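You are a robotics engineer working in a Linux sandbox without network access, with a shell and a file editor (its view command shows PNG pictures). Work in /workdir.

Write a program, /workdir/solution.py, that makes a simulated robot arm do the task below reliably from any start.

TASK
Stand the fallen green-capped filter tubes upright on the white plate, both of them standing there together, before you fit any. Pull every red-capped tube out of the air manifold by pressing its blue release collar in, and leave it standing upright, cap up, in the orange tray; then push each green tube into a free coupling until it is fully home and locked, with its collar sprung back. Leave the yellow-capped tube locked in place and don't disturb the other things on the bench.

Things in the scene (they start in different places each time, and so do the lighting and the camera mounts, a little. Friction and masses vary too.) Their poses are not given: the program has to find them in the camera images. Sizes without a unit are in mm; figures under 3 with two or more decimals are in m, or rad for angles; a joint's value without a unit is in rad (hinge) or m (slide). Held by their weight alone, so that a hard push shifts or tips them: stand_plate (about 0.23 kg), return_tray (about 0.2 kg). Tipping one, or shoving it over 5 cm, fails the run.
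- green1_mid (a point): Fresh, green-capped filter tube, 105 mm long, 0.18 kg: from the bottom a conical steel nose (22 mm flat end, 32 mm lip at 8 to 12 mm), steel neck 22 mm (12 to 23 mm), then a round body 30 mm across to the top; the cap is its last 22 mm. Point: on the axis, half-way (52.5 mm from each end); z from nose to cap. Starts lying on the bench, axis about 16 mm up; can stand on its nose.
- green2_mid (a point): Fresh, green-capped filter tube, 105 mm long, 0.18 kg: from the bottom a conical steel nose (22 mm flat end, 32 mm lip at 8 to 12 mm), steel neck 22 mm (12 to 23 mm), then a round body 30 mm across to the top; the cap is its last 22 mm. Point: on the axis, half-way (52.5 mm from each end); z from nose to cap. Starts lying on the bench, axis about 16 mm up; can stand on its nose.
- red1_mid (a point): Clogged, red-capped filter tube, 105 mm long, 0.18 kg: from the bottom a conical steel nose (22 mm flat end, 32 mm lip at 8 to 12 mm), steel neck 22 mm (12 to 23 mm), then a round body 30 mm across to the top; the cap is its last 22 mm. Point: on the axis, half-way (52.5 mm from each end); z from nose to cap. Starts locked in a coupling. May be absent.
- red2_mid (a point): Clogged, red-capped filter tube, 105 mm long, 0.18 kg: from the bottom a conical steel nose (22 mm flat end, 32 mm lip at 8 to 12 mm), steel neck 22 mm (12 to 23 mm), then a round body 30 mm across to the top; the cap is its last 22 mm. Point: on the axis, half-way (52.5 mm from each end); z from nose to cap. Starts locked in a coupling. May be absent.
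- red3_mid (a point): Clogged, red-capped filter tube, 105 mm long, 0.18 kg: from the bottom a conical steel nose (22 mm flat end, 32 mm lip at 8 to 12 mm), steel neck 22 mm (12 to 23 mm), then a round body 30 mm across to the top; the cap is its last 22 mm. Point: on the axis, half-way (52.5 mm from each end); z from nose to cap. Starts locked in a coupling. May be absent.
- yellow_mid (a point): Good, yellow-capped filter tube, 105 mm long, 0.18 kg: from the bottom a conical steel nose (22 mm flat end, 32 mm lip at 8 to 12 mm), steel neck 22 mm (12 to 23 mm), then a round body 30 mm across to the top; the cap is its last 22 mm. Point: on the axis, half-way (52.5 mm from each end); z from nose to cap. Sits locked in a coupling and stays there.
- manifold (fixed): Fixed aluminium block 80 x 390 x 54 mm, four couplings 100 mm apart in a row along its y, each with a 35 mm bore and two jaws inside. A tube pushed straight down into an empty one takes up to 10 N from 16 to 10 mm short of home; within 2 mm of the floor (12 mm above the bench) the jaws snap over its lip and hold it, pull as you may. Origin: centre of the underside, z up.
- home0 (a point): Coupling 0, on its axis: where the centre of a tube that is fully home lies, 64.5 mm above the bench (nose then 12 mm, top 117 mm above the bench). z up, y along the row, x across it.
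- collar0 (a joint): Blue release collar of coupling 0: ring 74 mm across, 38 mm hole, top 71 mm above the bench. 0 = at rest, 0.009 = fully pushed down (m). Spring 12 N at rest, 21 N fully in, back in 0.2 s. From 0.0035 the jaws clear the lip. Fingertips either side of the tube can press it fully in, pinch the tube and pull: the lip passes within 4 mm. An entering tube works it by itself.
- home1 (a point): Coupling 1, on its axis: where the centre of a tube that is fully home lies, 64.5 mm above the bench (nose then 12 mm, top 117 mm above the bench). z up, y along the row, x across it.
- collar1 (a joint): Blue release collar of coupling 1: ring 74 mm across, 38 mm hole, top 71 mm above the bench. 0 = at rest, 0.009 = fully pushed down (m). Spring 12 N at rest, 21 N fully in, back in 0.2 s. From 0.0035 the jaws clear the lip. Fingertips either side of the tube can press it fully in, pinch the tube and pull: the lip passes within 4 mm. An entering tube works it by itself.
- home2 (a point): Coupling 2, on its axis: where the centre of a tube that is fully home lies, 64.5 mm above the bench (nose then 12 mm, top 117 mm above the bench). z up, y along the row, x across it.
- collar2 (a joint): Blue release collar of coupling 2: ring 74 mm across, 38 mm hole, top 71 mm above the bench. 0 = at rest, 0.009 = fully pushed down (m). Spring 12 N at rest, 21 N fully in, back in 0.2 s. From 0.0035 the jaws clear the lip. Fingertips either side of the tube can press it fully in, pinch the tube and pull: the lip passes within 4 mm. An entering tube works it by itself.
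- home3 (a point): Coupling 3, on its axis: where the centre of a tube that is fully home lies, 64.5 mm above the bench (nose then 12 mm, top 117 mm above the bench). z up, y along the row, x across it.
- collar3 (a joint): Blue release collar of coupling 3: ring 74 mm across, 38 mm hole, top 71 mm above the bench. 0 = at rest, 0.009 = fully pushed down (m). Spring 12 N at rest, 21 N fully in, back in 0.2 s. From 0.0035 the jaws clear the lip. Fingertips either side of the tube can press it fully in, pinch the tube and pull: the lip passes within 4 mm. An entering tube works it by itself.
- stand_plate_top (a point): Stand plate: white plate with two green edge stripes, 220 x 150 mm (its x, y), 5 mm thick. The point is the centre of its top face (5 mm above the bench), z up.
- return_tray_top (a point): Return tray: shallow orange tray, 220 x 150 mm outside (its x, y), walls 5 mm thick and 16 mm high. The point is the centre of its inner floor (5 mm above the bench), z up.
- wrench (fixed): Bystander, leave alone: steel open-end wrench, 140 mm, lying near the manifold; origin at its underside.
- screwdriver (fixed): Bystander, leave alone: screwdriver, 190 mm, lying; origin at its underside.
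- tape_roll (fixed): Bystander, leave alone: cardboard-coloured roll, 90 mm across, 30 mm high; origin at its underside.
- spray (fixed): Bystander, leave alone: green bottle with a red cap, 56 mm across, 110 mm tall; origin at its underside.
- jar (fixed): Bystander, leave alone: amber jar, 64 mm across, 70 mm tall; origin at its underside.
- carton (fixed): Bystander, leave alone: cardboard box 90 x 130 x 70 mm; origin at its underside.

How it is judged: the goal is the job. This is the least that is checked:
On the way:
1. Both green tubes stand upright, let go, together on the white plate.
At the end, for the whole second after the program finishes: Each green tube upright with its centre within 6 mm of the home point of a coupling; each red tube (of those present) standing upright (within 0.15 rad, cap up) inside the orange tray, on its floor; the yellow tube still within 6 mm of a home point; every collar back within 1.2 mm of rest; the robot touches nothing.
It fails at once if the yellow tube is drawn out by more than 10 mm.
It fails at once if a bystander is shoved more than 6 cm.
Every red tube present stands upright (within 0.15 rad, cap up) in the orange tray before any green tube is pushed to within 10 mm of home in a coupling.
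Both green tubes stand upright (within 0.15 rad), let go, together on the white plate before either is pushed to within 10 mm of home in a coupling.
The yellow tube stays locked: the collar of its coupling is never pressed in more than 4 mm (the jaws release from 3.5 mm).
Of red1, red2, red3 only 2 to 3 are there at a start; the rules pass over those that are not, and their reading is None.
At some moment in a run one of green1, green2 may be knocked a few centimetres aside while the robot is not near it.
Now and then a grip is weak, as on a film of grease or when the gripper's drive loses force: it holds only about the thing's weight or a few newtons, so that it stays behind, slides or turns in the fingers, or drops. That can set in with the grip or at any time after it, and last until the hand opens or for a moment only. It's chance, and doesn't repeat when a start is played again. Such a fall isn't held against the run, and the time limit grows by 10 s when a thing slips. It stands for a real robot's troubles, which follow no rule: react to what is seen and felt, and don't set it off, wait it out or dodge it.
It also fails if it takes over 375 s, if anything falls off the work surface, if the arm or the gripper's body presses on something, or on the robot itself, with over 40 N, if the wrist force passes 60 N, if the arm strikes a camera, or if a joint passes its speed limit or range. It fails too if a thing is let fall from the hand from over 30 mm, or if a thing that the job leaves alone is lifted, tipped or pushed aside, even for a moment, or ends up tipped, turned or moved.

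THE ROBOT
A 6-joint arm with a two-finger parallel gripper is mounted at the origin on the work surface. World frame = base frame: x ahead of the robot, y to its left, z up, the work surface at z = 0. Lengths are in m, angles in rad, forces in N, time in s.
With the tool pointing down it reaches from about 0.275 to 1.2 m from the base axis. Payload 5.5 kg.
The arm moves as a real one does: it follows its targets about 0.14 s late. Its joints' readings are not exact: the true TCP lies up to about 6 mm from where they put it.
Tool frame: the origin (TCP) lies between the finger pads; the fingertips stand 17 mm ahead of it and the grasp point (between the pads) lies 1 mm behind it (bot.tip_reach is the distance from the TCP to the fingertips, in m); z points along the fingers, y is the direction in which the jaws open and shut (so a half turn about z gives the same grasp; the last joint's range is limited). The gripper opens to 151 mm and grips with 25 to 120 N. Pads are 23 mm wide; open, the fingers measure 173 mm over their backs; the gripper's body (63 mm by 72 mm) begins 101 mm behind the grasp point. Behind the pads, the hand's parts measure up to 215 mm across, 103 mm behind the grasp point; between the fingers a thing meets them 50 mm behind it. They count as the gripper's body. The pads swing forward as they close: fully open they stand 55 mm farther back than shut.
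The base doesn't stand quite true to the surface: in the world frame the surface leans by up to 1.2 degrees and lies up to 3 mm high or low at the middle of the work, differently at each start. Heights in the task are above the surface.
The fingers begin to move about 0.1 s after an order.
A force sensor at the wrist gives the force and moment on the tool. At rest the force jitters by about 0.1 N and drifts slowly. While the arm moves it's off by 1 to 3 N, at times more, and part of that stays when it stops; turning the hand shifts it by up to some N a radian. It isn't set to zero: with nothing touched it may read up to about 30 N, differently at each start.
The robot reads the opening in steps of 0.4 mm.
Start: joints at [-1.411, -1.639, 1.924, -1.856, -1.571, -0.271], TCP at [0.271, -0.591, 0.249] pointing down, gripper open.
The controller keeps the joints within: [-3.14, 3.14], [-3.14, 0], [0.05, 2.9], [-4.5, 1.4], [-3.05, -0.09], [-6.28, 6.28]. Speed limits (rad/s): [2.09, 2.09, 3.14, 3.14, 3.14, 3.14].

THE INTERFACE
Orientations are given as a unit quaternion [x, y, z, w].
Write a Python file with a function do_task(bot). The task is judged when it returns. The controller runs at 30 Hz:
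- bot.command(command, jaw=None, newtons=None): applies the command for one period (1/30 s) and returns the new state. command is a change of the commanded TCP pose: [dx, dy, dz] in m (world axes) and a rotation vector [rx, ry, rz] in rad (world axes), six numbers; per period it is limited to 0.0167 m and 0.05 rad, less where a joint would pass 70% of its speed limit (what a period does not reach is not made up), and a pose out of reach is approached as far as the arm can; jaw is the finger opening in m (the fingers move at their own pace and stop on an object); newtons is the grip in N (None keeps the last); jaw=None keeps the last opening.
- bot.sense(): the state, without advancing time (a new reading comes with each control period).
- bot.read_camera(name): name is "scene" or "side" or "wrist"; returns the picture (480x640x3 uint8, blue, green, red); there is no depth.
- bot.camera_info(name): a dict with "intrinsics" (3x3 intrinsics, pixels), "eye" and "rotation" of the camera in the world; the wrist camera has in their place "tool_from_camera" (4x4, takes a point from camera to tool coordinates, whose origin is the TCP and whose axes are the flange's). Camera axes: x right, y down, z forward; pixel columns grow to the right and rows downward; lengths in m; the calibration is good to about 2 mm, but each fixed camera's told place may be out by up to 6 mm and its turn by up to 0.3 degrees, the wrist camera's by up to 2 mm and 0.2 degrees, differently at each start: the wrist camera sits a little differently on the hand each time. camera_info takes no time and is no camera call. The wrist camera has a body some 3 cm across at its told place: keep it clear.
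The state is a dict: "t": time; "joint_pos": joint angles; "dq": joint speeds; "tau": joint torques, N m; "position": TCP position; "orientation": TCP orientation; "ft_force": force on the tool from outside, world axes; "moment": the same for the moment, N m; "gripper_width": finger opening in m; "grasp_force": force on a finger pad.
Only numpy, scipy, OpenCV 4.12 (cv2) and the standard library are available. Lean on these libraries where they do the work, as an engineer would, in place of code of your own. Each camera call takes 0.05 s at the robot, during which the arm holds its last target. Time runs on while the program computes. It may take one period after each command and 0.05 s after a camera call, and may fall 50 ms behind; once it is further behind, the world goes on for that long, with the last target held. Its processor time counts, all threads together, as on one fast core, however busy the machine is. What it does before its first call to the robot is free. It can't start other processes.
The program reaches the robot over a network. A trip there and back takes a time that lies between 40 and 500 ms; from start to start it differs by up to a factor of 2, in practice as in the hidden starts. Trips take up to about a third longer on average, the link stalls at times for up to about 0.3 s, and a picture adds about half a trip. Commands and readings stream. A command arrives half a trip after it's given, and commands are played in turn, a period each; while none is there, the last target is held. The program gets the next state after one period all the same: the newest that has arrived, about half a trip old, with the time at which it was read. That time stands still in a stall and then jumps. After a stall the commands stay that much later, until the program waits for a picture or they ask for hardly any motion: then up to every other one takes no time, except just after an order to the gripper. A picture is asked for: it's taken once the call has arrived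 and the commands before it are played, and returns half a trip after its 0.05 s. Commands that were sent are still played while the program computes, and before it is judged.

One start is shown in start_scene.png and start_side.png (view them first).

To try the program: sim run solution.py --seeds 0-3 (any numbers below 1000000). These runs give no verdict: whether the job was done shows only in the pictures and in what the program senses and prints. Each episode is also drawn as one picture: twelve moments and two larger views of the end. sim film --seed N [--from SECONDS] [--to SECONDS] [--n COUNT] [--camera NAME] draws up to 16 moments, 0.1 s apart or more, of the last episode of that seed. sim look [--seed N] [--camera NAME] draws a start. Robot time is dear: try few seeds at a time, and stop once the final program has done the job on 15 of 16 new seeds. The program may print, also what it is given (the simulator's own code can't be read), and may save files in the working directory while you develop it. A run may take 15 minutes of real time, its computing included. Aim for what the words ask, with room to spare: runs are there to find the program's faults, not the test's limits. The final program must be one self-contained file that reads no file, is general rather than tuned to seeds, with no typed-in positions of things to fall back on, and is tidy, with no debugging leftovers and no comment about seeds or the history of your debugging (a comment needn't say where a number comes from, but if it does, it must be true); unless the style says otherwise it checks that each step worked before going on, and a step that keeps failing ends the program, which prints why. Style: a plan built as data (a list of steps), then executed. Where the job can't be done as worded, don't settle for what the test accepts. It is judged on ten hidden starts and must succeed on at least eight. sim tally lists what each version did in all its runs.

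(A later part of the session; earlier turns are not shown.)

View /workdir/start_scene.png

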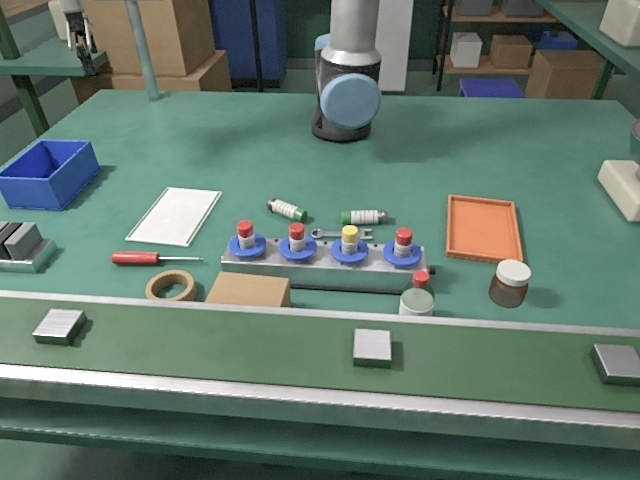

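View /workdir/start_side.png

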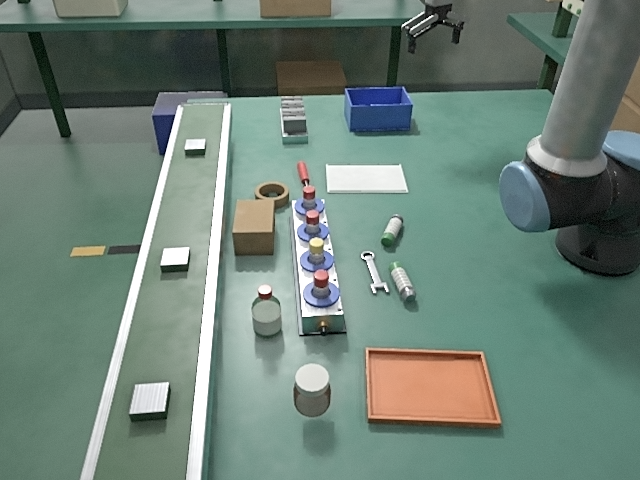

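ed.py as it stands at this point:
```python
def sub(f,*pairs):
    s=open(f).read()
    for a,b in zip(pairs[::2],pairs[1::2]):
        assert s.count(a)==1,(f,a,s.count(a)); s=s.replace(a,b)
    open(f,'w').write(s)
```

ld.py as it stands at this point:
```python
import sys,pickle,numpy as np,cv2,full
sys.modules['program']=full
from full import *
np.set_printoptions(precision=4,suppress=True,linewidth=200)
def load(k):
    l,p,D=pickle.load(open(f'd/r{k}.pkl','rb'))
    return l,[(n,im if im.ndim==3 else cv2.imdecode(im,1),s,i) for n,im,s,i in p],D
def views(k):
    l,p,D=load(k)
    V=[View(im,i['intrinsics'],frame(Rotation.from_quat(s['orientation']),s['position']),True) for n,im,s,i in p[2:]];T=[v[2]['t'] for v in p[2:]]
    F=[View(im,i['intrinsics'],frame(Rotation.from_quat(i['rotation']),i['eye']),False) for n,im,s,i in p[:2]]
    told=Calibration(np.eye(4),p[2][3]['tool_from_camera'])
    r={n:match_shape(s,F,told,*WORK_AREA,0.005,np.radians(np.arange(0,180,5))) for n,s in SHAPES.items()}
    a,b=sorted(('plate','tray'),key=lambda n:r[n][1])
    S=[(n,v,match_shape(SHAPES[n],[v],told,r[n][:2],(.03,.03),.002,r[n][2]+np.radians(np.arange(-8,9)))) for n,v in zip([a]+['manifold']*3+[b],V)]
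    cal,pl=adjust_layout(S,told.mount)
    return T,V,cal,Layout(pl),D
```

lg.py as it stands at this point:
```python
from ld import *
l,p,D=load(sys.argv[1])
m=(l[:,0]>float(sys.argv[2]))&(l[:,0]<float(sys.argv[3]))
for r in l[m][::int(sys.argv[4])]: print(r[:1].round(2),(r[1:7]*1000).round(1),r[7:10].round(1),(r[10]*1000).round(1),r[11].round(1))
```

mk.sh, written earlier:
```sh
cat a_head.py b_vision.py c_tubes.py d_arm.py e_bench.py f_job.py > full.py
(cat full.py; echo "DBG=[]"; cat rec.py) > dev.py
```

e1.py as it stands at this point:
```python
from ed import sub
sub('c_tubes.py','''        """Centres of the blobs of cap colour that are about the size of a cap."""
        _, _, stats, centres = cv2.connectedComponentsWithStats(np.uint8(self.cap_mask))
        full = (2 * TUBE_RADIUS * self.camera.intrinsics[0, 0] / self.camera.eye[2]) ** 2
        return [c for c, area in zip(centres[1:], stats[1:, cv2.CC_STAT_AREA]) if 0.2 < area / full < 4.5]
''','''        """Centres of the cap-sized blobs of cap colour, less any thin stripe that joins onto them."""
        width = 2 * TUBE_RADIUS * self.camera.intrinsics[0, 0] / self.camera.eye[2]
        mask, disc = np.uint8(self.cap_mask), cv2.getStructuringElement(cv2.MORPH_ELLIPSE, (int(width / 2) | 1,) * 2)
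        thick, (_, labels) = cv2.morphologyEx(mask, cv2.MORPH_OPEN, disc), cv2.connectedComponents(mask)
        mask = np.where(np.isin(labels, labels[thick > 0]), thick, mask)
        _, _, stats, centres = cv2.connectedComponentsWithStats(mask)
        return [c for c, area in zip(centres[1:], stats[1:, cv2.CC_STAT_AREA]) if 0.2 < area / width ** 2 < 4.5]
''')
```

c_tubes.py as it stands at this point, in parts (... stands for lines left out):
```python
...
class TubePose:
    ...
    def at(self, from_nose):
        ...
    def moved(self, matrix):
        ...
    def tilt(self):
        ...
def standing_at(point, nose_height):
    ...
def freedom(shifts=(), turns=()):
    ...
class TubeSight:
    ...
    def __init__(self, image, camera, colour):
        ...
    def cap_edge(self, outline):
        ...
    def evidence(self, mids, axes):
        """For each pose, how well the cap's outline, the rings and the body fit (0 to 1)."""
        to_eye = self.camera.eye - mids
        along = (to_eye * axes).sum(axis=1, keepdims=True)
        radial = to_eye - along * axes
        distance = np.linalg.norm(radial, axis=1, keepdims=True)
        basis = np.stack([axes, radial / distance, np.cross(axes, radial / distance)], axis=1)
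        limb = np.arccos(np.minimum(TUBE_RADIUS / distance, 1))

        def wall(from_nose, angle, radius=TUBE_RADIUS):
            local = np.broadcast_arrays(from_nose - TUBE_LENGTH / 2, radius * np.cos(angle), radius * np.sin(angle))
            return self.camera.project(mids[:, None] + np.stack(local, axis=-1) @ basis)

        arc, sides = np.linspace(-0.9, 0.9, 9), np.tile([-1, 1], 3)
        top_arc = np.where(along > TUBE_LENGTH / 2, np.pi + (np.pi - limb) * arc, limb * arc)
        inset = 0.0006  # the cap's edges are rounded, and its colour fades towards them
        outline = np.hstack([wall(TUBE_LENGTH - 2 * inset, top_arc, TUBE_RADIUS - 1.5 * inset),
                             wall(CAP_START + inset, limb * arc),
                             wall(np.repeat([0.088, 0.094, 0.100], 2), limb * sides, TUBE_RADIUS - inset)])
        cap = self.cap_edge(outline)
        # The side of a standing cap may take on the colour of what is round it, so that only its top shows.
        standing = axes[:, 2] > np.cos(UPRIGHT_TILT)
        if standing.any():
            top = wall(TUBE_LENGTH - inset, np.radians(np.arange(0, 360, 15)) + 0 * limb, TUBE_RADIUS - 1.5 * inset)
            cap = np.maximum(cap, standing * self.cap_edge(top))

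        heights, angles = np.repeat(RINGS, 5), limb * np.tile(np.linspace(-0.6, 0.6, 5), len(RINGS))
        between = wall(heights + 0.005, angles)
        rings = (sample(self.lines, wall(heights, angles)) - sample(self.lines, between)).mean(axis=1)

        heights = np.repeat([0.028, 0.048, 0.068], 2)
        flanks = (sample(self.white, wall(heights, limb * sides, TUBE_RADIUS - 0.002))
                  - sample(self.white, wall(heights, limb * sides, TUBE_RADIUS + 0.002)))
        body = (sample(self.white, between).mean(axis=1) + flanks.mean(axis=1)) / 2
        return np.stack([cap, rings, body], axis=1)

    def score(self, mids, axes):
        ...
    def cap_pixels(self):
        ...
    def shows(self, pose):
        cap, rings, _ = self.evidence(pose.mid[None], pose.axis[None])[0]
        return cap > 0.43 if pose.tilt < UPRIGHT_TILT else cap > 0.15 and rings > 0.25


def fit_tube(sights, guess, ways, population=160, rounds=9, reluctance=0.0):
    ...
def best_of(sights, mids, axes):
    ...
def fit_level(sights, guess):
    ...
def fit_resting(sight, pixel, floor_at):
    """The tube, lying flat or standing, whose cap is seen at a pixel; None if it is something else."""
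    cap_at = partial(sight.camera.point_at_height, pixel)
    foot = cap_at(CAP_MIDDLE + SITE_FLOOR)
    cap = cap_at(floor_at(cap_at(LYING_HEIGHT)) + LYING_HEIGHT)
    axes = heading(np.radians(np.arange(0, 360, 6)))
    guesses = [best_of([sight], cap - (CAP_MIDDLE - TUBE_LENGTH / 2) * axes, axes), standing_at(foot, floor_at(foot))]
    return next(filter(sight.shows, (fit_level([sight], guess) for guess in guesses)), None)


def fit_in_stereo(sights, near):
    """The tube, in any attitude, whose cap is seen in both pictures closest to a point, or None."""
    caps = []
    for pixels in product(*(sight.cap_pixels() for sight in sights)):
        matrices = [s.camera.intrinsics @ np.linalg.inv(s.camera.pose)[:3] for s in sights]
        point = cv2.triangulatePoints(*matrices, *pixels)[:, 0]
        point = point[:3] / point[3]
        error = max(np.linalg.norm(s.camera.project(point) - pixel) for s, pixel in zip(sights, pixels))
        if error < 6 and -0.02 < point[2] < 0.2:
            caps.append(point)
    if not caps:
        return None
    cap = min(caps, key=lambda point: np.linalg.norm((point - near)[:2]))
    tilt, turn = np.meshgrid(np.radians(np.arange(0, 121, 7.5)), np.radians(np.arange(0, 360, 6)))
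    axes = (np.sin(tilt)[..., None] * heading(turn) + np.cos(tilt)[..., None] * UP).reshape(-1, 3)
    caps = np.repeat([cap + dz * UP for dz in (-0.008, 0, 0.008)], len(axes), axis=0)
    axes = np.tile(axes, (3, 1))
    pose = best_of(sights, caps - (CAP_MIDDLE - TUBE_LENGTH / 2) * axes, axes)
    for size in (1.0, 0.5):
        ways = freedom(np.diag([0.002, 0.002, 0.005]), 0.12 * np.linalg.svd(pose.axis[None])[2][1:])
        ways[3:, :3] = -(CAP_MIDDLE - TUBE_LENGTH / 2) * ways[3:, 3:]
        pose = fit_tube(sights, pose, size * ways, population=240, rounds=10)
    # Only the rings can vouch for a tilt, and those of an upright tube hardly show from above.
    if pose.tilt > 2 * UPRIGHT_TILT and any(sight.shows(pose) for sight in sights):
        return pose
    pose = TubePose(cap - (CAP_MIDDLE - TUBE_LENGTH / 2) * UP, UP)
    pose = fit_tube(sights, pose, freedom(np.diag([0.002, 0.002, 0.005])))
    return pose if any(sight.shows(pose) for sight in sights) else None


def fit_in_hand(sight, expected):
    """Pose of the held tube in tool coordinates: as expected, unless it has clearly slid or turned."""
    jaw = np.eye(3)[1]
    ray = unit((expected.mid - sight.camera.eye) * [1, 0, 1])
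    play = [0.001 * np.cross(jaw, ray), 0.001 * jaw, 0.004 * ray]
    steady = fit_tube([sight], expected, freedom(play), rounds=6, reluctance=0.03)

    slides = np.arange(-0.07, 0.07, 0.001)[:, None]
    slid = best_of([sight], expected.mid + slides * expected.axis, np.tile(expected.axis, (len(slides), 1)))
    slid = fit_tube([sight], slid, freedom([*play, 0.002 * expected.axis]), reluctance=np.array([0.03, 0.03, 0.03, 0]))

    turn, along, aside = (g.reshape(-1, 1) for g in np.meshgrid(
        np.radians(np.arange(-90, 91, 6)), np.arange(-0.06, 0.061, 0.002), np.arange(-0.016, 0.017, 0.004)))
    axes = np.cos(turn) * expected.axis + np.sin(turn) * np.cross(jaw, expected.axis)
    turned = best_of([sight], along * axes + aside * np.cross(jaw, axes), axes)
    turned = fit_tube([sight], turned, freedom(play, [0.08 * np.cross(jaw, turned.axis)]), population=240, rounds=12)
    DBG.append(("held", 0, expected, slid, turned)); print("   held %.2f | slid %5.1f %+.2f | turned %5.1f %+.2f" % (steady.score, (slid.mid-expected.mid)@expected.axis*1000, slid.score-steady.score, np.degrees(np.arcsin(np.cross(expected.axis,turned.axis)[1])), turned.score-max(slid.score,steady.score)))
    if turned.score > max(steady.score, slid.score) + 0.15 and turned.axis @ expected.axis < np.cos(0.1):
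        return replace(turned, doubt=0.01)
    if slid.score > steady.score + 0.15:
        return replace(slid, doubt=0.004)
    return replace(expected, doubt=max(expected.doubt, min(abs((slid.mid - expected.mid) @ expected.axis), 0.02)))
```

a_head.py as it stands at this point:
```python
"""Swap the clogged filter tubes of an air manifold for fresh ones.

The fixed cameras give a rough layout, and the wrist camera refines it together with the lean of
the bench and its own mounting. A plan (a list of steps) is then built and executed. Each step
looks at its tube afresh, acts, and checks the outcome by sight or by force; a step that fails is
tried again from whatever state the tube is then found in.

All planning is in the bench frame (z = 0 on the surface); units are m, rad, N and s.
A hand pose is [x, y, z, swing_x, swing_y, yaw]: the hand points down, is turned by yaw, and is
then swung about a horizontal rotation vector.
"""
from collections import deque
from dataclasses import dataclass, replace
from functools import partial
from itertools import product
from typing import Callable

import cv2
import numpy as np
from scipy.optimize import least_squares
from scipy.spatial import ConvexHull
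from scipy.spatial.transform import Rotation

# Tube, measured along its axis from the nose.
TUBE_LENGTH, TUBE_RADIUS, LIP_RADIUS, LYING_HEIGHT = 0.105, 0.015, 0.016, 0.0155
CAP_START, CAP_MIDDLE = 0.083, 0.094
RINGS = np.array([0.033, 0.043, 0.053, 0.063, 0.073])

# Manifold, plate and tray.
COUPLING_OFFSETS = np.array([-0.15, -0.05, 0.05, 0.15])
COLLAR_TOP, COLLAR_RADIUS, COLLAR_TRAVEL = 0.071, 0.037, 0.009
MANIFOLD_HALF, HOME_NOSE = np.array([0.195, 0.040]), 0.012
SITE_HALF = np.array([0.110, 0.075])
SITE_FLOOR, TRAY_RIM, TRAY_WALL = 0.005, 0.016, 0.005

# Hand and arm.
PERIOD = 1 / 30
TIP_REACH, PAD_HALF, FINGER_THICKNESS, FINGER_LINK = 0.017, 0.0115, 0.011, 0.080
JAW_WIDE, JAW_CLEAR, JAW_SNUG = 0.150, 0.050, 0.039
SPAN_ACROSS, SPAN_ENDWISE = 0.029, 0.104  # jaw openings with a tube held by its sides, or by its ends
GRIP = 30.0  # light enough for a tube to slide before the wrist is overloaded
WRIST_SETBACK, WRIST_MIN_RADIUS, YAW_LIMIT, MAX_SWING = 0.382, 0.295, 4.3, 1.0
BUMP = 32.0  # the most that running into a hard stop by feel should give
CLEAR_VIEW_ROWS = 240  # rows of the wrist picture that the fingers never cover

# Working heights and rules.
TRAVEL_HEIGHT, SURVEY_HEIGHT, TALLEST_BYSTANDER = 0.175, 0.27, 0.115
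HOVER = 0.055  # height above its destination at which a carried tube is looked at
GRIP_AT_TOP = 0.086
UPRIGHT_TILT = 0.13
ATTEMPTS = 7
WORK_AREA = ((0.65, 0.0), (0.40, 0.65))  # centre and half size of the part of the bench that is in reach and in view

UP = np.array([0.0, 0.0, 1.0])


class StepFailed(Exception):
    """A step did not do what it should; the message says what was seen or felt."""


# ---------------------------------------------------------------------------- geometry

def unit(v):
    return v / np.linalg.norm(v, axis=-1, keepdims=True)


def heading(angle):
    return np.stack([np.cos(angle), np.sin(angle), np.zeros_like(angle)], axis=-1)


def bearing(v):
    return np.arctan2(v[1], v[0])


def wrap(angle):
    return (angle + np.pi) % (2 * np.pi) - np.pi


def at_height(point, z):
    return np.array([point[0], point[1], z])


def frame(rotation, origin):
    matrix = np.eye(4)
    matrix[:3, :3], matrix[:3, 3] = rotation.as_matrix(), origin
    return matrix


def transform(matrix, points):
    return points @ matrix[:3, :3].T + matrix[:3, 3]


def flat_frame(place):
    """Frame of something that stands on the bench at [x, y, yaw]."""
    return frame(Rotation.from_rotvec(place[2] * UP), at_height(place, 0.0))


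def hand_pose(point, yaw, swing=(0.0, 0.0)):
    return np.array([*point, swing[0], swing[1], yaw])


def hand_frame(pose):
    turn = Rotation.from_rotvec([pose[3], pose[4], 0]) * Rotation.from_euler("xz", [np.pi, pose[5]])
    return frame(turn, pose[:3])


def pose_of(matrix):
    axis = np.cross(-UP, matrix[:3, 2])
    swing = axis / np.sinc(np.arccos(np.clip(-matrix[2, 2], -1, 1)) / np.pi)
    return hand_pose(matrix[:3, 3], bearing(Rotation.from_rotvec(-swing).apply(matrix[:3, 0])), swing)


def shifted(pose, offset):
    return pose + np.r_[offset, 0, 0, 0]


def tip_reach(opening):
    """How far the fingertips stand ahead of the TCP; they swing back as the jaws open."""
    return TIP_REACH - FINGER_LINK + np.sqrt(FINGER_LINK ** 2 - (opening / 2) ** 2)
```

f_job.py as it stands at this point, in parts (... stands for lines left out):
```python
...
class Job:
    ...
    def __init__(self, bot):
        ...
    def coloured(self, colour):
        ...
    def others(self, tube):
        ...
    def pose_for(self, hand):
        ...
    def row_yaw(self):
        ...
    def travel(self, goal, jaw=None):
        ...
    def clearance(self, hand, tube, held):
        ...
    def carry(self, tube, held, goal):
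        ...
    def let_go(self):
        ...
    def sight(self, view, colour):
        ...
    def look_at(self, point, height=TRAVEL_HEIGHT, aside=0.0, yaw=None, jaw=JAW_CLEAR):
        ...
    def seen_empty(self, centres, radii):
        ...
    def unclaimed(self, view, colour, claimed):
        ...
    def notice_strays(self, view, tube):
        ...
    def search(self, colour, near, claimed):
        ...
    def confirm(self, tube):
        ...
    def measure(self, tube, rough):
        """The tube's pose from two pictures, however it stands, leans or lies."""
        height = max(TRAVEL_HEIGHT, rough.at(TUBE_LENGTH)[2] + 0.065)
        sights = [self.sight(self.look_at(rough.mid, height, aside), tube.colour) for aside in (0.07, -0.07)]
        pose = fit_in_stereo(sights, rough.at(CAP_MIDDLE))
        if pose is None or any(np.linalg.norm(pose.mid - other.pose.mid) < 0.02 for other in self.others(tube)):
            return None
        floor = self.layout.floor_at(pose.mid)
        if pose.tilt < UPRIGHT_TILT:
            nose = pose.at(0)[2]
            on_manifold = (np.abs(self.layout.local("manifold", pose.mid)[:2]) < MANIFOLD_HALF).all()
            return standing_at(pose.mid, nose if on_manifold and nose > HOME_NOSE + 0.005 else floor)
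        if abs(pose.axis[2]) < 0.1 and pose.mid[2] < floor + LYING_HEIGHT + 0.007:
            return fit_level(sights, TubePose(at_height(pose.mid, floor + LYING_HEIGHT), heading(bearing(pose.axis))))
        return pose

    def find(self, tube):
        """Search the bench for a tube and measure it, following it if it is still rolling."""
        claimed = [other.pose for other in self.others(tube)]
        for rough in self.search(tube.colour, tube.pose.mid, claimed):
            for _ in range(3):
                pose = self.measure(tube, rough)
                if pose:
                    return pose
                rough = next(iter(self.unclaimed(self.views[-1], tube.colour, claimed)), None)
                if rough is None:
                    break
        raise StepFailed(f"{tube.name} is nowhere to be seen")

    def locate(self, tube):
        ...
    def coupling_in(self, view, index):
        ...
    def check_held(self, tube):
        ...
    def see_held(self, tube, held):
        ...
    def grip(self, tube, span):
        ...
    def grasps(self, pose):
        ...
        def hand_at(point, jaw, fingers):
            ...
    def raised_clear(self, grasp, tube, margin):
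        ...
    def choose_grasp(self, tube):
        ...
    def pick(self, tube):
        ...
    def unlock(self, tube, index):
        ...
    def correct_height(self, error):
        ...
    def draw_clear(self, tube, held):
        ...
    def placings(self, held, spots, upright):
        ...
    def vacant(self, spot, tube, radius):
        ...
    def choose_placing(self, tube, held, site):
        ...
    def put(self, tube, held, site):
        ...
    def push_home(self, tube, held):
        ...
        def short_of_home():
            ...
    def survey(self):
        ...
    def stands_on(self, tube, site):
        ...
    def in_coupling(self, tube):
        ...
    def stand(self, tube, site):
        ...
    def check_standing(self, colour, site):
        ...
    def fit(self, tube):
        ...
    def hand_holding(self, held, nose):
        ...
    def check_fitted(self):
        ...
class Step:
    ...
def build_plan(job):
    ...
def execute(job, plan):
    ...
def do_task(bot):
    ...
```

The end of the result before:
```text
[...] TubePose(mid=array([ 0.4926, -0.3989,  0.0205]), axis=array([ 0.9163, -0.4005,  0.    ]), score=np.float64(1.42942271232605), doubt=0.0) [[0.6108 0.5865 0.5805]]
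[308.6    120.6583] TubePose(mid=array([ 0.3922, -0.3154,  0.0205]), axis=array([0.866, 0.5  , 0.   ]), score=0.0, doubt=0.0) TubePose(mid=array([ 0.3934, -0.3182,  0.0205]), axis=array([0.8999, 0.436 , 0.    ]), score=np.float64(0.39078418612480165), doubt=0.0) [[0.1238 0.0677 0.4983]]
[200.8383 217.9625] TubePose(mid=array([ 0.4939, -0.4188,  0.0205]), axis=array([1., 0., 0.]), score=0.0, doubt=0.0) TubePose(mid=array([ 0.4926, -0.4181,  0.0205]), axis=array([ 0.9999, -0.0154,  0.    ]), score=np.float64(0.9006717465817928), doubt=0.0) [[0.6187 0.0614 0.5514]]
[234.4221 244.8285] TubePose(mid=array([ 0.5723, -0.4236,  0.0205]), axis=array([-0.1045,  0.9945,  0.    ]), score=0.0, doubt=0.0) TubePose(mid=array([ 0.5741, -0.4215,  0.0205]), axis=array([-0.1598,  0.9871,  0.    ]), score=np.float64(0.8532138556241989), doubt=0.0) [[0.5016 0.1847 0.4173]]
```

```bash
cd /workdir && cp full.py old.py && cat > e1.py <<'E'
from ed import sub
sub('c_tubes.py','''        mask, disc = np.uint8(self.cap_mask), cv2.getStructuringElement(cv2.MORPH_ELLIPSE, (int(width / 2) | 1,) * 2)
        thick, (_, labels) = cv2.morphologyEx(mask, cv2.MORPH_OPEN, disc), cv2.connectedComponents(mask)
        mask = np.where(np.isin(labels, labels[thick > 0]), thick, mask)
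        _, _, stats, centres = cv2.connectedComponentsWithStats(mask)
        return [c for c, area in zip(centres[1:], stats[1:, cv2.CC_STAT_AREA]) if 0.2 < area / width ** 2 < 4.5]
''','''        disc = cv2.getStructuringElement(cv2.MORPH_ELLIPSE, (int(0.45 * width) | 1,) * 2)
        solid = cv2.morphologyEx(np.uint8(self.cap_mask), cv2.MORPH_OPEN, disc)
        _, _, stats, centres = cv2.connectedComponentsWithStats(solid)
        return [centre for centre, area in zip(centres[1:], stats[1:, cv2.CC_STAT_AREA])
                if 0.2 < area / width ** 2 < 4.5 and centre[1] < BODY_ROW]
''','''        cap = self.cap_edge(outline)
''','''        cap = self.cap_edge(outline) * (limb[:, 0] > 0.8)  # seen end on, the cap has no such outline
''','''    axes = heading(np.radians(np.arange(0, 360, 6)))
    guesses = [best_of([sight], cap - (CAP_MIDDLE - TUBE_LENGTH / 2) * axes, axes), standing_at(foot, floor_at(foot))]
''','''    turn, along, aside = (g.reshape(-1, 1) for g in np.meshgrid(
        np.radians(np.arange(0, 360, 6)), CAP_MIDDLE + np.arange(-0.005, 0.006, 0.002), (-0.003, 0, 0.003)))
    axes = heading(turn[:, 0])
    mids = cap - (along - TUBE_LENGTH / 2) * axes + aside * np.cross(UP, axes)
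    guesses = [best_of([sight], mids, axes), standing_at(foot, floor_at(foot))]
''')
sub('a_head.py','''CLEAR_VIEW_ROWS = 240  # rows of the wrist picture that the fingers never cover
''','''CLEAR_VIEW_ROWS, BODY_ROW = 240, 350  # rows of the wrist picture where the fingers and the gripper's body begin
''')
E
python3 e1.py; sh mk.sh 7; cat > q7.py <<'E'
from ld import *
import old,time
from multiprocessing import Pool
cv2.setNumThreads(1)
def run(k):
  T,V,cal,L,D=views(k);out=[];n=0;tt=0
  for t,v in list(zip(T,V))[:75]:
    if any(abs(t-d[1])<.1 for d in D) or v.carrier[2,2]>-.99: continue
    for col in('green','red'):
      R=[]
      for M in (old,full):
        t0=time.time();s=M.TubeSight(v.image,v.camera(cal),col)
        r=[(M.fit_resting(s,px,L.floor_at),px) for px in s.cap_pixels()]
        R.append([(q,px,s.evidence(q.mid[None],q.axis[None])[0]) for q,px in r if q and (q.tilt>.1 or L.depth_in_room(q.mid)>0)])
      tt=max(tt,time.time()-t0);n+=len(R[1])
      for a,b,tag in((0,1,'lost'),(1,0,'new')):
        for q,px,e in R[a]:
            if all(np.linalg.norm(q.mid-p[0].mid)>.005 for p in R[b]): out.append(f'{k} {t:.1f} {col} {tag} {"L" if q.tilt>.1 else "S"} {q.mid.round(3)} {px.round()} {e.round(2)}')
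  return '\n'.join(out+[f'{k} n={n} {tt:.2f}'])
with Pool(4) as p: print('\n'.join(p.map(run,'4881 4420 2853 4423 7309 5275 6215 8308 0402 3838'.split())))
E
OMP_NUM_THREADS=1 python3 q7.py
```

```text
4881 5.4 green lost L [0.48  0.105 0.016] [270. 369.] [0.63 0.4  0.65]
4881 60.1 red lost S [ 0.657 -0.148  0.064] [552. 459.] [0.81 0.23 0.  ]
4881 132.5 red lost S [0.558 0.34  0.057] [272. 356.] [0.71 0.23 0.  ]
4881 135.9 green new L [ 0.493 -0.398  0.021] [250. 289.] [0.39 0.6  0.59]
4881 137.4 green lost S [ 0.506 -0.404  0.057] [257. 226.] [0.45 0.02 0.55]
4881 137.4 green new L [ 0.493 -0.398  0.021] [257. 225.] [0.63 0.58 0.66]
4881 138.9 green lost S [ 0.51  -0.393  0.057] [201. 218.] [0.45 0.04 0.42]
4881 138.9 green new L [ 0.493 -0.399  0.021] [201. 218.] [0.61 0.59 0.58]
4881 140.8 green lost L [ 0.502 -0.403  0.021] [197. 335.] [0.36 0.32 0.48]
4881 140.8 green lost S [ 0.537 -0.366  0.057] [233. 371.] [0.45 0.11 0.47]
4881 140.8 green new L [ 0.493 -0.399  0.021] [197. 334.] [0.48 0.46 0.53]
4881 143.2 green lost S [ 0.538 -0.362  0.057] [247.  13.] [0.52 0.04 0.42]
4881 147.0 green lost S [ 0.484 -0.31   0.057] [332.  96.] [ 0.52  0.   -0.06]
4881 179.7 green lost L [ 0.61  -0.344  0.016] [345. 384.] [ 0.17  0.26 -0.  ]
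4881 179.7 green new L [ 0.493 -0.398  0.021] [250. 289.] [0.39 0.59 0.58]
4881 181.1 green lost S [ 0.507 -0.405  0.057] [256. 226.] [0.47 0.02 0.49]
4881 181.1 green new L [ 0.493 -0.398  0.021] [256. 226.] [0.62 0.58 0.66]
4881 182.6 green lost S [ 0.51  -0.393  0.057] [200. 218.] [0.44 0.04 0.42]
4881 182.6 green new L [ 0.493 -0.399  0.021] [200. 217.] [0.61 0.58 0.58]
4881 184.5 green lost L [ 0.502 -0.403  0.021] [198. 335.] [0.35 0.33 0.46]
4881 184.5 green lost S [ 0.537 -0.366  0.057] [233. 371.] [0.47 0.11 0.48]
4881 184.5 green new L [ 0.493 -0.399  0.021] [197. 335.] [0.46 0.46 0.5 ]
4881 189.1 green lost L [ 0.488 -0.409  0.021] [350. 159.] [0.48 0.44 0.4 ]
4881 189.1 green new L [ 0.494 -0.396  0.021] [350. 159.] [0.64 0.74 0.73]
4881 190.7 green lost S [ 0.485 -0.311  0.057] [333.  99.] [ 0.5   0.01 -0.04]
4881 192.7 green new L [ 0.493 -0.398  0.021] [256. 229.] [0.62 0.67 0.72]
4881 192.7 red lost S [ 0.611 -0.395  0.052] [277. 353.] [ 0.61 -0.    0.  ]
4881 230.4 green lost L [ 0.552 -0.33   0.021] [369. 324.] [0.2  0.25 0.1 ]
4881 230.4 green new L [ 0.493 -0.398  0.021] [250. 289.] [0.4  0.6  0.57]
4881 231.9 green lost S [ 0.507 -0.405  0.057] [256. 225.] [0.49 0.02 0.51]
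4881 231.9 green lost L [ 0.619 -0.177  0.016] [430. 312.] [0.21 0.25 0.  ]
4881 231.9 green new L [ 0.493 -0.398  0.021] [256. 225.] [0.61 0.57 0.67]
4881 233.4 green lost S [ 0.51  -0.393  0.057] [201. 218.] [0.44 0.04 0.42]
4881 233.4 green new L [ 0.493 -0.399  0.021] [201. 217.] [0.62 0.59 0.58]
4881 235.3 green lost L [ 0.502 -0.403  0.021] [197. 335.] [0.36 0.33 0.47]
4881 235.3 green lost S [ 0.537 -0.366  0.057] [234. 371.] [0.45 0.11 0.47]
4881 235.3 green new L [ 0.493 -0.399  0.021] [197. 335.] [0.47 0.46 0.52]
4881 n=113 0.21
4420 17.7 green lost S [0.655 0.269 0.052] [503. 393.] [ 0.46 -0.    0.  ]
4420 42.2 red new L [ 0.644 -0.417  0.016] [268. 293.] [0.28 0.28 0.1 ]
4420 49.4 green lost S [ 0.553 -0.354  0.057] [593. 437.] [0.59 0.45 0.42]
4420 49.4 red lost S [ 0.515 -0.177  0.052] [247. 414.] [0.47 0.01 0.  ]
4420 169.2 red new L [ 0.645 -0.418  0.016] [269. 292.] [0.29 0.28 0.09]
4420 172.3 red new L [ 0.644 -0.416  0.016] [269. 292.] [0.28 0.27 0.1 ]
4420 195.7 green lost S [ 0.652 -0.136  0.064] [559. 446.] [0.71 0.19 0.09]
4420 n=65 0.22
2853 2.8 green lost L [ 0.473 -0.091  0.016] [ 24. 173.] [0.52 0.64 0.85]
2853 2.8 green new L [ 0.472 -0.081  0.016] [ 24. 172.] [0.21 0.51 0.74]
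2853 5.2 green lost L [0.463 0.121 0.015] [273. 372.] [0.73 0.44 0.67]
2853 10.1 green new L [ 0.754 -0.231  0.016] [ 92. 326.] [0.27 0.26 0.  ]
2853 31.1 red lost S [ 0.645 -0.131  0.064] [415. 463.] [0.68 0.12 0.2 ]
2853 33.1 red lost S [ 0.646 -0.128  0.064] [246. 374.] [0.49 0.22 0.27]
2853 33.1 red lost S [0.669 0.071 0.064] [493. 402.] [0.7  0.2  0.32]
2853 54.1 red lost S [ 0.648 -0.128  0.064] [537. 382.] [0.72 0.22 0.25]
2853 61.2 green new L [0.178 0.112 0.016] [126.  77.] [0.65 0.75 0.94]
2853 124.8 red lost S [0.426 0.375 0.057] [289. 197.] [0.68 0.   0.  ]
2853 124.8 red new L [0.397 0.375 0.021] [289. 197.] [0.35 0.27 0.  ]
2853 151.3 red lost S [ 0.589 -0.396  0.057] [264. 377.] [0.66 0.02 0.37]
2853 173.6 green lost S [ 0.654 -0.123  0.064] [584. 435.] [0.47 0.15 0.32]
2853 173.6 red lost S [ 0.589 -0.397  0.057] [264. 377.] [0.64 0.03 0.37]
2853 n=54 0.16
4423 3.2 green lost L [ 0.481 -0.115  0.016] [ 38. 142.] [0.23 0.51 0.76]
4423 3.2 green new L [ 0.483 -0.125  0.016] [ 38. 143.] [0.61 0.64 0.85]
4423 5.7 green lost L [0.466 0.109 0.016] [239. 375.] [0.63 0.28 0.16]
4423 18.1 red lost S [ 0.668 -0.065  0.052] [ 84. 398.] [0.59 0.07 0.54]
4423 87.5 green lost S [0.558 0.318 0.057] [207. 355.] [0.44 0.04 0.  ]
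4423 152.2 red lost S [0.553 0.362 0.057] [268. 356.] [0.71 0.3  0.15]
4423 182.9 green lost S [ 0.66  -0.157  0.064] [555. 358.] [0.69 0.26 0.22]
4423 214.2 red lost S [0.553 0.362 0.057] [268. 356.] [0.7  0.3  0.14]
4423 n=60 0.23
7309 6.2 green lost L [0.473 0.123 0.016] [259. 359.] [0.72 0.4  0.47]
7309 9.0 red lost S [ 0.655 -0.047  0.064] [288. 297.] [0.52 0.11 0.23]
7309 9.0 red new S [ 0.657 -0.039  0.064] [288. 297.] [0.73 0.09 0.25]
7309 14.4 green lost L [0.471 0.122 0.016] [ 23. 123.] [0.58 0.64 0.84]
7309 14.4 green new L [0.473 0.113 0.016] [ 23. 123.] [0.22 0.51 0.77]
7309 21.9 red lost S [ 0.665 -0.049  0.052] [ 87. 388.] [0.59 0.06 0.36]
7309 71.9 green new L [ 0.269 -0.166  0.016] [293. 291.] [0.64 0.77 0.96]
7309 175.2 green lost S [0.551 0.365 0.057] [ 61. 377.] [0.66 0.22 0.56]
7309 199.9 red lost S [ 0.41  -0.346  0.057] [282. 357.] [0.57 0.26 0.  ]
7309 264.2 red lost S [ 0.474 -0.35   0.057] [578. 376.] [0.72 0.34 0.12]
7309 264.2 red lost S [ 0.409 -0.345  0.057] [566. 439.] [0.73 0.4  0.13]
7309 n=66 0.22
5275 2.6 green lost S [ 0.482 -0.131  0.052] [ 57. 165.] [0.43 0.12 0.54]
5275 2.6 green new L [ 0.475 -0.121  0.016] [ 58. 165.] [0.67 0.59 0.67]
5275 4.9 green lost S [0.541 0.033 0.052] [238. 370.] [0.56 0.02 0.09]
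5275 16.3 red lost S [0.676 0.025 0.064] [473. 404.] [0.72 0.17 0.24]
5275 16.3 red lost S [0.68  0.125 0.064] [595. 408.] [0.72 0.24 0.18]
5275 108.2 green lost L [0.472 0.42  0.016] [ 29. 414.] [0.33 0.43 0.82]
5275 127.9 red lost S [ 0.489 -0.351  0.057] [285. 281.] [0.65 0.16 0.  ]
5275 127.9 red lost S [ 0.424 -0.345  0.057] [279. 351.] [0.62 0.33 0.01]
5275 127.9 red new L [ 0.442 -0.38   0.021] [285. 281.] [0.31 0.29 0.  ]
5275 140.6 green lost L [0.337 0.358 0.016] [413. 418.] [0.21 0.28 0.42]
5275 140.6 green new L [0.483 0.414 0.021] [292. 290.] [0.65 0.79 0.77]
5275 157.6 green lost L [0.353 0.358 0.016] [449. 464.] [0.71 0.56 0.46]
5275 240.2 red lost S [ 0.488 -0.349  0.057] [518. 397.] [0.73 0.41 0.24]
5275 240.2 red lost S [ 0.424 -0.344  0.057] [503. 458.] [0.76 0.49 0.31]
5275 n=70 0.23
6215 2.8 green lost S [ 0.503 -0.14   0.052] [ 31. 143.] [0.43 0.11 0.22]
6215 2.8 green new L [ 0.485 -0.126  0.016] [ 31. 143.] [0.6  0.63 0.84]
6215 12.6 green lost L [0.492 0.117 0.016] [ 43. 153.] [0.59 0.55 0.87]
6215 12.6 green new L [0.494 0.107 0.016] [ 44. 153.] [0.24 0.46 0.78]
6215 16.7 red lost S [0.67  0.037 0.064] [499. 391.] [0.66 0.13 0.08]
6215 37.7 red lost S [ 0.678 -0.064  0.064] [611. 436.] [0.73 0.21 0.08]
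6215 40.3 green lost S [0.707 0.172 0.052] [283. 410.] [0.43 0.04 0.03]
6215 110.0 green lost S [0.629 0.353 0.052] [304. 375.] [0.5  0.01 0.01]
6215 120.1 red lost S [ 0.598 -0.399  0.057] [273. 379.] [0.55 0.03 0.37]
6215 121.8 green lost S [ 0.55  -0.372  0.057] [442. 445.] [0.73 0.28 0.59]
6215 121.8 red lost S [ 0.564 -0.395  0.057] [419. 470.] [0.63 0.02 0.16]
6215 165.7 red lost S [ 0.592 -0.385  0.057] [251. 381.] [0.54 0.   0.07]
6215 189.7 red lost S [ 0.592 -0.384  0.057] [253. 381.] [ 0.53 -0.    0.11]
6215 n=57 0.21
8308 15.5 green lost S [0.437 0.005 0.052] [305.  89.] [ 0.45 -0.    0.  ]
8308 15.8 green lost S [ 0.475 -0.083  0.052] [174. 125.] [0.45 0.   0.14]
8308 24.5 green new L [ 0.487 -0.093  0.016] [121. 325.] [0.28 0.39 0.63]
8308 32.1 green lost S [0.437 0.004 0.052] [305.  88.] [ 0.51 -0.    0.  ]
8308 32.5 green new S [ 0.475 -0.083  0.052] [174. 125.] [0.45 0.01 0.15]
8308 41.5 green lost S [ 0.425 -0.171  0.052] [ 16. 387.] [0.45 0.09 0.01]
8308 41.5 green new L [ 0.487 -0.093  0.016] [121. 319.] [0.3  0.41 0.67]
8308 49.5 green lost S [0.437 0.005 0.052] [305.  88.] [0.49 0.   0.  ]
8308 91.4 green lost S [ 0.422 -0.366  0.057] [543. 391.] [0.67 0.18 0.48]
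8308 114.6 green lost S [ 0.48  -0.313  0.057] [315.  86.] [ 0.49  0.01 -0.12]
8308 195.6 red lost S [ 0.616 -0.358  0.052] [288. 304.] [0.46 0.   0.  ]
8308 195.6 red new S [ 0.613 -0.391  0.052] [288. 304.] [0.48 0.   0.  ]
8308 n=110 0.53
0402 3.1 green lost L [ 0.46  -0.096  0.016] [  4. 195.] [0.24 0.44 0.76]
0402 3.1 green new L [ 0.457 -0.086  0.016] [  4. 192.] [0.29 0.57 0.85]
0402 5.9 green lost L [0.324 0.067 0.016] [267. 473.] [0.16 0.48 0.  ]
0402 8.5 green new L [ 0.455 -0.084  0.016] [100. 274.] [0.41 0.33 0.48]
0402 13.6 green new L [0.484 0.089 0.016] [  4. 121.] [0.25 0.62 0.88]
0402 46.3 red lost S [0.672 0.078 0.064] [595. 435.] [0.52 0.3  0.31]
0402 64.2 red lost S [0.672 0.173 0.064] [477. 413.] [0.73 0.16 0.32]
0402 158.9 red lost S [0.671 0.173 0.064] [ 66. 398.] [0.72 0.16 0.21]
0402 181.9 red lost S [0.44  0.35  0.057] [290. 195.] [ 0.7 -0.   0. ]
0402 181.9 red new L [0.412 0.345 0.021] [290. 195.] [0.34 0.27 0.  ]
0402 n=73 0.21
3838 16.1 green lost S [0.53  0.118 0.052] [432. 188.] [0.46 0.01 0.3 ]
3838 16.1 green new L [0.537 0.101 0.016] [432. 188.] [0.57 0.54 0.87]
3838 44.7 red lost S [0.692 0.035 0.052] [ 79. 416.] [0.67 0.06 0.01]
3838 90.6 green lost S [ 0.298 -0.287  0.052] [207. 369.] [0.54 0.04 0.  ]
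3838 115.5 green lost S [ 0.296 -0.285  0.052] [209. 369.] [0.61 0.01 0.  ]
3838 174.8 red lost S [ 0.503 -0.362  0.057] [548. 368.] [0.71 0.42 0.19]
3838 174.8 red lost S [ 0.439 -0.352  0.057] [529. 431.] [0.73 0.51 0.21]
3838 176.9 green lost S [ 0.37  -0.282  0.052] [204. 355.] [0.55 0.03 0.  ]
3838 178.2 green lost S [ 0.3   -0.272  0.052] [212. 371.] [0.45 0.03 0.  ]
3838 n=45 0.21
```

```bash
cd /workdir && cat > e1.py <<'E'
from ed import sub
sub('c_tubes.py','''        cap, rings, _ = self.evidence(pose.mid[None], pose.axis[None])[0]
        return cap > 0.43 if pose.tilt < UPRIGHT_TILT else cap > 0.15 and rings > 0.25
''','''        cap, rings, body = self.evidence(pose.mid[None], pose.axis[None])[0]
        if pose.tilt < UPRIGHT_TILT:
            return cap > 0.45
        return cap > 0.15 and rings > 0.25 and cap + rings + 0.4 * body > 0.75
''','''    return next(filter(sight.shows, (fit_level([sight], guess) for guess in guesses)), None)
''','''    poses = filter(sight.shows, (fit_level([sight], guess) for guess in guesses))
    return max(poses, key=lambda pose: pose.score, default=None)
''','''def fit_in_stereo(sights, near):
    """The tube, in any attitude, whose cap is seen in both pictures closest to a point, or None."""
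''','''def fit_in_stereo(sights, near, claimed):
    """The unclaimed tube, in any attitude, whose cap is seen in both pictures closest to a point, or None."""
''','''        if error < 6 and -0.02 < point[2] < 0.2:
''','''        taken = any(np.linalg.norm(point - pose.at(CAP_MIDDLE)) < 0.02 for pose in claimed)
        if error < 6 and -0.02 < point[2] < 0.2 and not taken:
''')
sub('f_job.py','''        pose = fit_in_stereo(sights, rough.at(CAP_MIDDLE))
        if pose is None or any(np.linalg.norm(pose.mid - other.pose.mid) < 0.02 for other in self.others(tube)):
''','''        claimed = [other.pose for other in self.others(tube)]
        pose = fit_in_stereo(sights, rough.at(CAP_MIDDLE), claimed)
        if pose is None or any(np.linalg.norm(pose.mid - other.mid) < 0.02 for other in claimed):
''')
E
python3 e1.py; sh mk.sh 7; sed -i "s/if all(np.linalg.norm(q.mid-p\[0\].mid)>.005/if px[1]<340 and all(np.linalg.norm(q.mid-p[0].mid)>.005/; s/'4881 4420/'4420/" q7.py; OMP_NUM_THREADS=1 python3 q7.py; python3 lg.py 4423 69.5 78 4
```

```text
4420 90.9 red lost S [ 0.649 -0.321  0.052] [ 32. 223.] [ 0.43  0.   -0.03]
4420 n=61 0.20
2853 2.8 green lost L [ 0.473 -0.091  0.016] [ 24. 173.] [0.52 0.64 0.85]
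2853 2.8 green new L [ 0.472 -0.081  0.016] [ 24. 172.] [0.21 0.51 0.74]
2853 12.3 green lost L [0.362 0.122 0.016] [ 4. 14.] [0.17 0.35 0.51]
2853 54.1 red lost S [ 0.622 -0.351  0.052] [265. 284.] [0.44 0.   0.  ]
2853 61.2 green new L [0.178 0.112 0.016] [126.  77.] [0.65 0.75 0.94]
2853 n=51 0.17
4423 3.2 green lost L [ 0.481 -0.115  0.016] [ 38. 142.] [0.23 0.51 0.76]
4423 3.2 green new L [ 0.483 -0.125  0.016] [ 38. 143.] [0.61 0.64 0.85]
4423 102.6 red lost S [0.663 0.053 0.064] [539. 196.] [0.44 0.27 0.52]
4423 n=59 0.22
7309 9.0 red lost S [ 0.655 -0.047  0.064] [288. 297.] [0.52 0.11 0.23]
7309 9.0 red new S [ 0.657 -0.039  0.064] [288. 297.] [0.73 0.09 0.25]
7309 14.4 green lost L [0.471 0.122 0.016] [ 23. 123.] [0.58 0.64 0.84]
7309 14.4 green new L [0.473 0.113 0.016] [ 23. 123.] [0.22 0.51 0.77]
7309 71.9 green new L [ 0.269 -0.166  0.016] [293. 291.] [0.64 0.77 0.96]
7309 n=66 0.20
5275 2.6 green lost S [ 0.482 -0.131  0.052] [ 57. 165.] [0.43 0.12 0.54]
5275 2.6 green new L [ 0.475 -0.121  0.016] [ 58. 165.] [0.67 0.59 0.67]
5275 4.9 red lost S [ 0.688 -0.275  0.052] [626. 208.] [0.45 0.   0.  ]
5275 140.6 green new L [0.483 0.414 0.021] [292. 290.] [0.65 0.79 0.77]
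5275 n=69 0.30
6215 2.8 green lost S [ 0.503 -0.14   0.052] [ 31. 143.] [0.43 0.11 0.22]
6215 2.8 green new L [ 0.485 -0.126  0.016] [ 31. 143.] [0.6  0.63 0.84]
6215 12.6 green lost L [0.492 0.117 0.016] [ 43. 153.] [0.59 0.55 0.87]
6215 12.6 green new L [0.494 0.107 0.016] [ 44. 153.] [0.24 0.46 0.78]
6215 37.7 red lost S [ 0.625 -0.377  0.052] [273. 294.] [ 0.45 -0.    0.  ]
6215 61.7 red lost S [ 0.614 -0.389  0.052] [537. 231.] [0.44 0.01 0.51]
6215 167.2 red lost S [ 0.625 -0.376  0.052] [273. 292.] [ 0.45 -0.    0.  ]
6215 n=54 0.19
8308 15.5 green lost S [0.437 0.005 0.052] [305.  89.] [ 0.45 -0.    0.  ]
8308 15.5 green lost S [ 0.452 -0.177  0.052] [ 68. 108.] [0.44 0.   0.  ]
8308 15.5 green lost S [ 0.478 -0.223  0.052] [ 23. 139.] [0.44 0.04 0.  ]
8308 15.8 green lost S [ 0.475 -0.083  0.052] [174. 125.] [0.45 0.   0.14]
8308 24.5 green new L [ 0.487 -0.093  0.016] [121. 325.] [0.28 0.39 0.63]
8308 32.1 green lost S [0.437 0.004 0.052] [305.  88.] [ 0.51 -0.    0.  ]
8308 41.5 green new L [ 0.487 -0.093  0.016] [121. 319.] [0.3  0.41 0.67]
8308 49.5 green lost S [0.437 0.005 0.052] [305.  88.] [0.49 0.   0.  ]
8308 114.6 green lost S [ 0.48  -0.313  0.057] [315.  86.] [ 0.49  0.01 -0.12]
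8308 195.6 red lost S [ 0.616 -0.358  0.052] [288. 304.] [0.46 0.   0.  ]
8308 195.6 red new S [ 0.613 -0.391  0.052] [288. 304.] [0.48 0.   0.  ]
8308 n=107 0.59
0402 3.1 green lost L [ 0.46  -0.096  0.016] [  4. 195.] [0.24 0.44 0.76]
0402 3.1 green new L [ 0.457 -0.086  0.016] [  4. 192.] [0.29 0.57 0.85]
0402 8.5 green new L [ 0.455 -0.084  0.016] [100. 274.] [0.41 0.33 0.48]
0402 13.6 green new L [0.484 0.089 0.016] [  4. 121.] [0.25 0.62 0.88]
0402 n=73 0.20
3838 16.1 green lost S [0.53  0.118 0.052] [432. 188.] [0.46 0.01 0.3 ]
3838 16.1 green new L [0.537 0.101 0.016] [432. 188.] [0.57 0.54 0.87]
3838 n=45 0.21
[69.54] [ 658.2 -154.    86.9  658.3 -154.2   87.6] [ 4.4 -0.7 18.4] 39.2 8.1
[69.66] [ 658.2 -154.    86.4  658.3 -154.2   87.6] [ 4.5 -0.6 18.4] 39.2 8.1
[69.81] [ 658.2 -154.1   85.8  658.3 -154.2   87.6] [ 4.4 -0.4 18.4] 39.2 8.1
[69.95] [ 658.2 -154.1   85.7  658.3 -154.2   87.5] [ 4.1 -0.2 18.8] 39.2 8.3
[70.08] [ 658.2 -154.1   85.4  658.3 -154.2   87.1] [ 4.  -0.5 19.3] 39.2 8.5
[70.21] [ 658.2 -154.1   84.9  658.3 -154.2   86.6] [ 3.8 -0.4 19.4] 39.2 8.7
[70.34] [ 658.2 -154.1   84.7  658.3 -154.2   86.4] [ 3.5 -0.4 19.7] 39.2 8.8
[70.46] [ 658.2 -154.1   84.4  658.3 -154.2   86.2] [ 3.5 -0.3 19.8] 39.2 8.9
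[70.6] [ 658.2 -154.1   84.2  658.3 -154.2   85.7] [ 3.2 -0.4 20.4] 39.2 9.2
[70.73] [ 658.2 -154.1   84.2  658.3 -154.2   85.4] [ 3.  -0.2 20.5] 39.2 9.3
[70.88] [ 658.2 -154.1   84.2  658.3 -154.2   85.1] [ 3.  -0.1 21.1] 39.2 9.4
[71.01] [ 658.2 -154.1   84.2  658.3 -154.2   85. ] [ 2.9 -0.5 20.9] 39.2 9.4
[71.15] [ 658.2 -154.1   84.2  658.3 -154.2   84.9] [ 2.7 -0.4 21. ] 39.2 9.4
[71.28] [ 658.2 -154.1   84.2  659.3 -155.1   85.7] [ 5.9 -6.  22.8] 28.9 32.1
[71.42] [ 658.2 -154.1   84.2  659.2 -155.1   85.7] [ 7.4 -6.6 22.4] 28.9 32.0
[71.53] [ 658.2 -154.1   84.6  659.2 -155.1   85.7] [ 7.4 -6.5 22.3] 28.9 32.0
[71.68] [ 658.2 -154.1   85.1  659.2 -155.1   85.7] [ 7.5 -6.6 22.3] 28.9 32.0
[71.81] [ 658.2 -154.1   85.5  659.2 -155.1   85.8] [ 8.5 -7.  20.2] 28.9 32.1
[71.94] [ 658.2 -154.1   86.   659.5 -154.9   86.2] [11.9 -4.3 19.3] 28.9 37.6
[72.08] [ 658.2 -154.    86.4  659.5 -154.8   86.7] [12.  -4.4 19.6] 30.0 12.8
[72.21] [ 658.2 -154.    86.9  659.5 -154.8   87.1] [12.  -4.2 19. ] 30.0 12.1
[72.34] [ 658.2 -154.    87.3  659.5 -154.8   87.6] [12.5 -4.3 18.7] 30.0 11.8
[72.48] [ 658.2 -154.    87.8  659.5 -154.8   88. ] [13.  -4.2 17.3] 28.9 35.4
[72.61] [ 658.2 -154.    88.2  659.5 -154.8   88.4] [13.4 -4.6 16.6] 28.9 35.3
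[72.75] [ 658.2 -154.    88.7  659.5 -154.8   88.9] [13.4 -4.6 16.5] 28.9 35.1
[72.88] [ 658.2 -154.    89.1  659.4 -154.8   89.3] [13.6 -4.9 16.2] 28.9 35.0
[72.99] [ 658.1 -154.    89.6  659.4 -154.8   89.6] [13.8 -4.7 15.6] 28.9 34.8
[73.14] [ 658.1 -154.    90.1  659.4 -154.8   90.1] [14.3 -5.  14.9] 28.9 34.6
[73.26] [ 658.1 -154.    90.5  659.4 -154.7   90.5] [15.1 -5.4 13.1] 28.9 34.1
[73.4] [ 658.1 -154.    91.   659.4 -154.7   90.8] [16.8 -5.9 10.3] 28.9 32.3
[73.54] [ 658.1 -154.    91.4  659.3 -154.5   91.2] [16.9 -5.   8.2] 28.9 31.3
[73.68] [ 658.1 -154.    91.9  659.1 -154.4   91.4] [17.7 -4.8  5.1] 28.9 31.0
[73.81] [ 658.1 -154.    92.2  658.8 -154.2   91.5] [17.5 -4.5  2.5] 28.5 30.8
[73.94] [ 658.1 -154.    92.2  658.5 -154.1   91.7] [16.5 -4.7  0.1] 28.5 30.2
[74.08] [ 658.1 -154.    92.6  658.3 -154.1   91.9] [15.8 -5.4 -0.9] 28.5 30.3
[74.22] [ 658.  -153.9   97.   658.2 -154.1   92.1] [15.4 -5.5 -1.3] 28.5 30.3
[74.34] [ 657.9 -153.8  106.4  658.2 -154.1   92.1] [15.4 -5.5 -1.3] 28.5 30.3
[74.47] [ 657.7 -153.6  116.8  658.  -154.    92.9] [14.3 -6.1 -2.6] 28.5 30.3
[74.61] [ 657.5 -153.5  127.2  657.6 -153.9   97.4] [13.7 -6.4 -3.4] 28.5 30.4
[74.74] [ 657.4 -153.4  137.6  657.8 -153.8  106.6] [13.  -3.5  0.9] 28.5 30.9
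[74.88] [ 657.2 -153.2  148.   657.6 -153.6  116.7] [12.1 -4.4  1.5] 28.5 30.9
[75.01] [ 657.  -153.1  156.5  657.4 -153.4  127.1] [12.2 -3.8  0.3] 28.5 30.9
[75.14] [ 657.  -153.1  159.6  657.3 -153.3  137.4] [12.3 -3.8 -0.5] 28.5 30.9
[75.28] [ 657.  -153.1  159.7  657.1 -153.2  147.7] [12.3 -3.9  0.4] 28.5 30.9
[75.41] [ 657.  -153.1  159.7  657.1 -153.1  155.7] [12.8 -4.5  0.8] 28.5 30.9
[75.55] [ 657.  -153.1  159.7  657.  -153.1  159. ] [13.1 -4.   0.7] 28.5 30.9
[76.42] [ 656.9 -153.1  159.7  656.9 -153.   159.5] [13.1 -4.1  0.5] 28.5 30.9
[76.55] [ 651.8 -153.1  159.6  656.9 -153.   159.5] [13.4 -3.9  0.3] 28.5 30.9
[76.68] [ 631.6 -153.   159.3  656.9 -153.   159.5] [13.3 -4.   0.5] 28.5 30.9
[76.82] [ 603.4 -152.9  158.8  655.9 -153.1  159.5] [13.8 -3.7  0.9] 28.5 30.9
[76.95] [ 576.  -152.9  158.4  647.7 -153.   159.3] [15.3 -4.2 -0.2] 28.5 30.9
[77.09] [ 559.7 -152.8  158.1  626.4 -153.1  159.1] [13.1 -4.2 -0.2] 28.5 30.9
[77.22] [ 557.  -152.8  158.   599.5 -153.   158.8] [11.2 -4.3 -0.2] 28.5 30.9
[77.35] [ 556.3 -150.2  157.9  575.8 -152.9  158.4] [10.9 -4.1  1.2] 28.5 30.9
[77.48] [ 552.3 -134.1  156.8  561.3 -152.8  158.1] [11.1 -3.8  0.3] 28.5 30.9
[77.62] [ 545.5 -107.   155.   557.4 -152.5  157.9] [13.  -4.3  0.6] 28.5 30.9
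[77.75] [ 538.4  -78.8  153.2  555.9 -148.3  157.7] [13.4 -6.2  1.8] 28.5 30.9
[77.88] [ 531.4  -50.5  151.3  551.8 -132.1  156.6] [13.5 -5.4  0.2] 28.5 30.9
```

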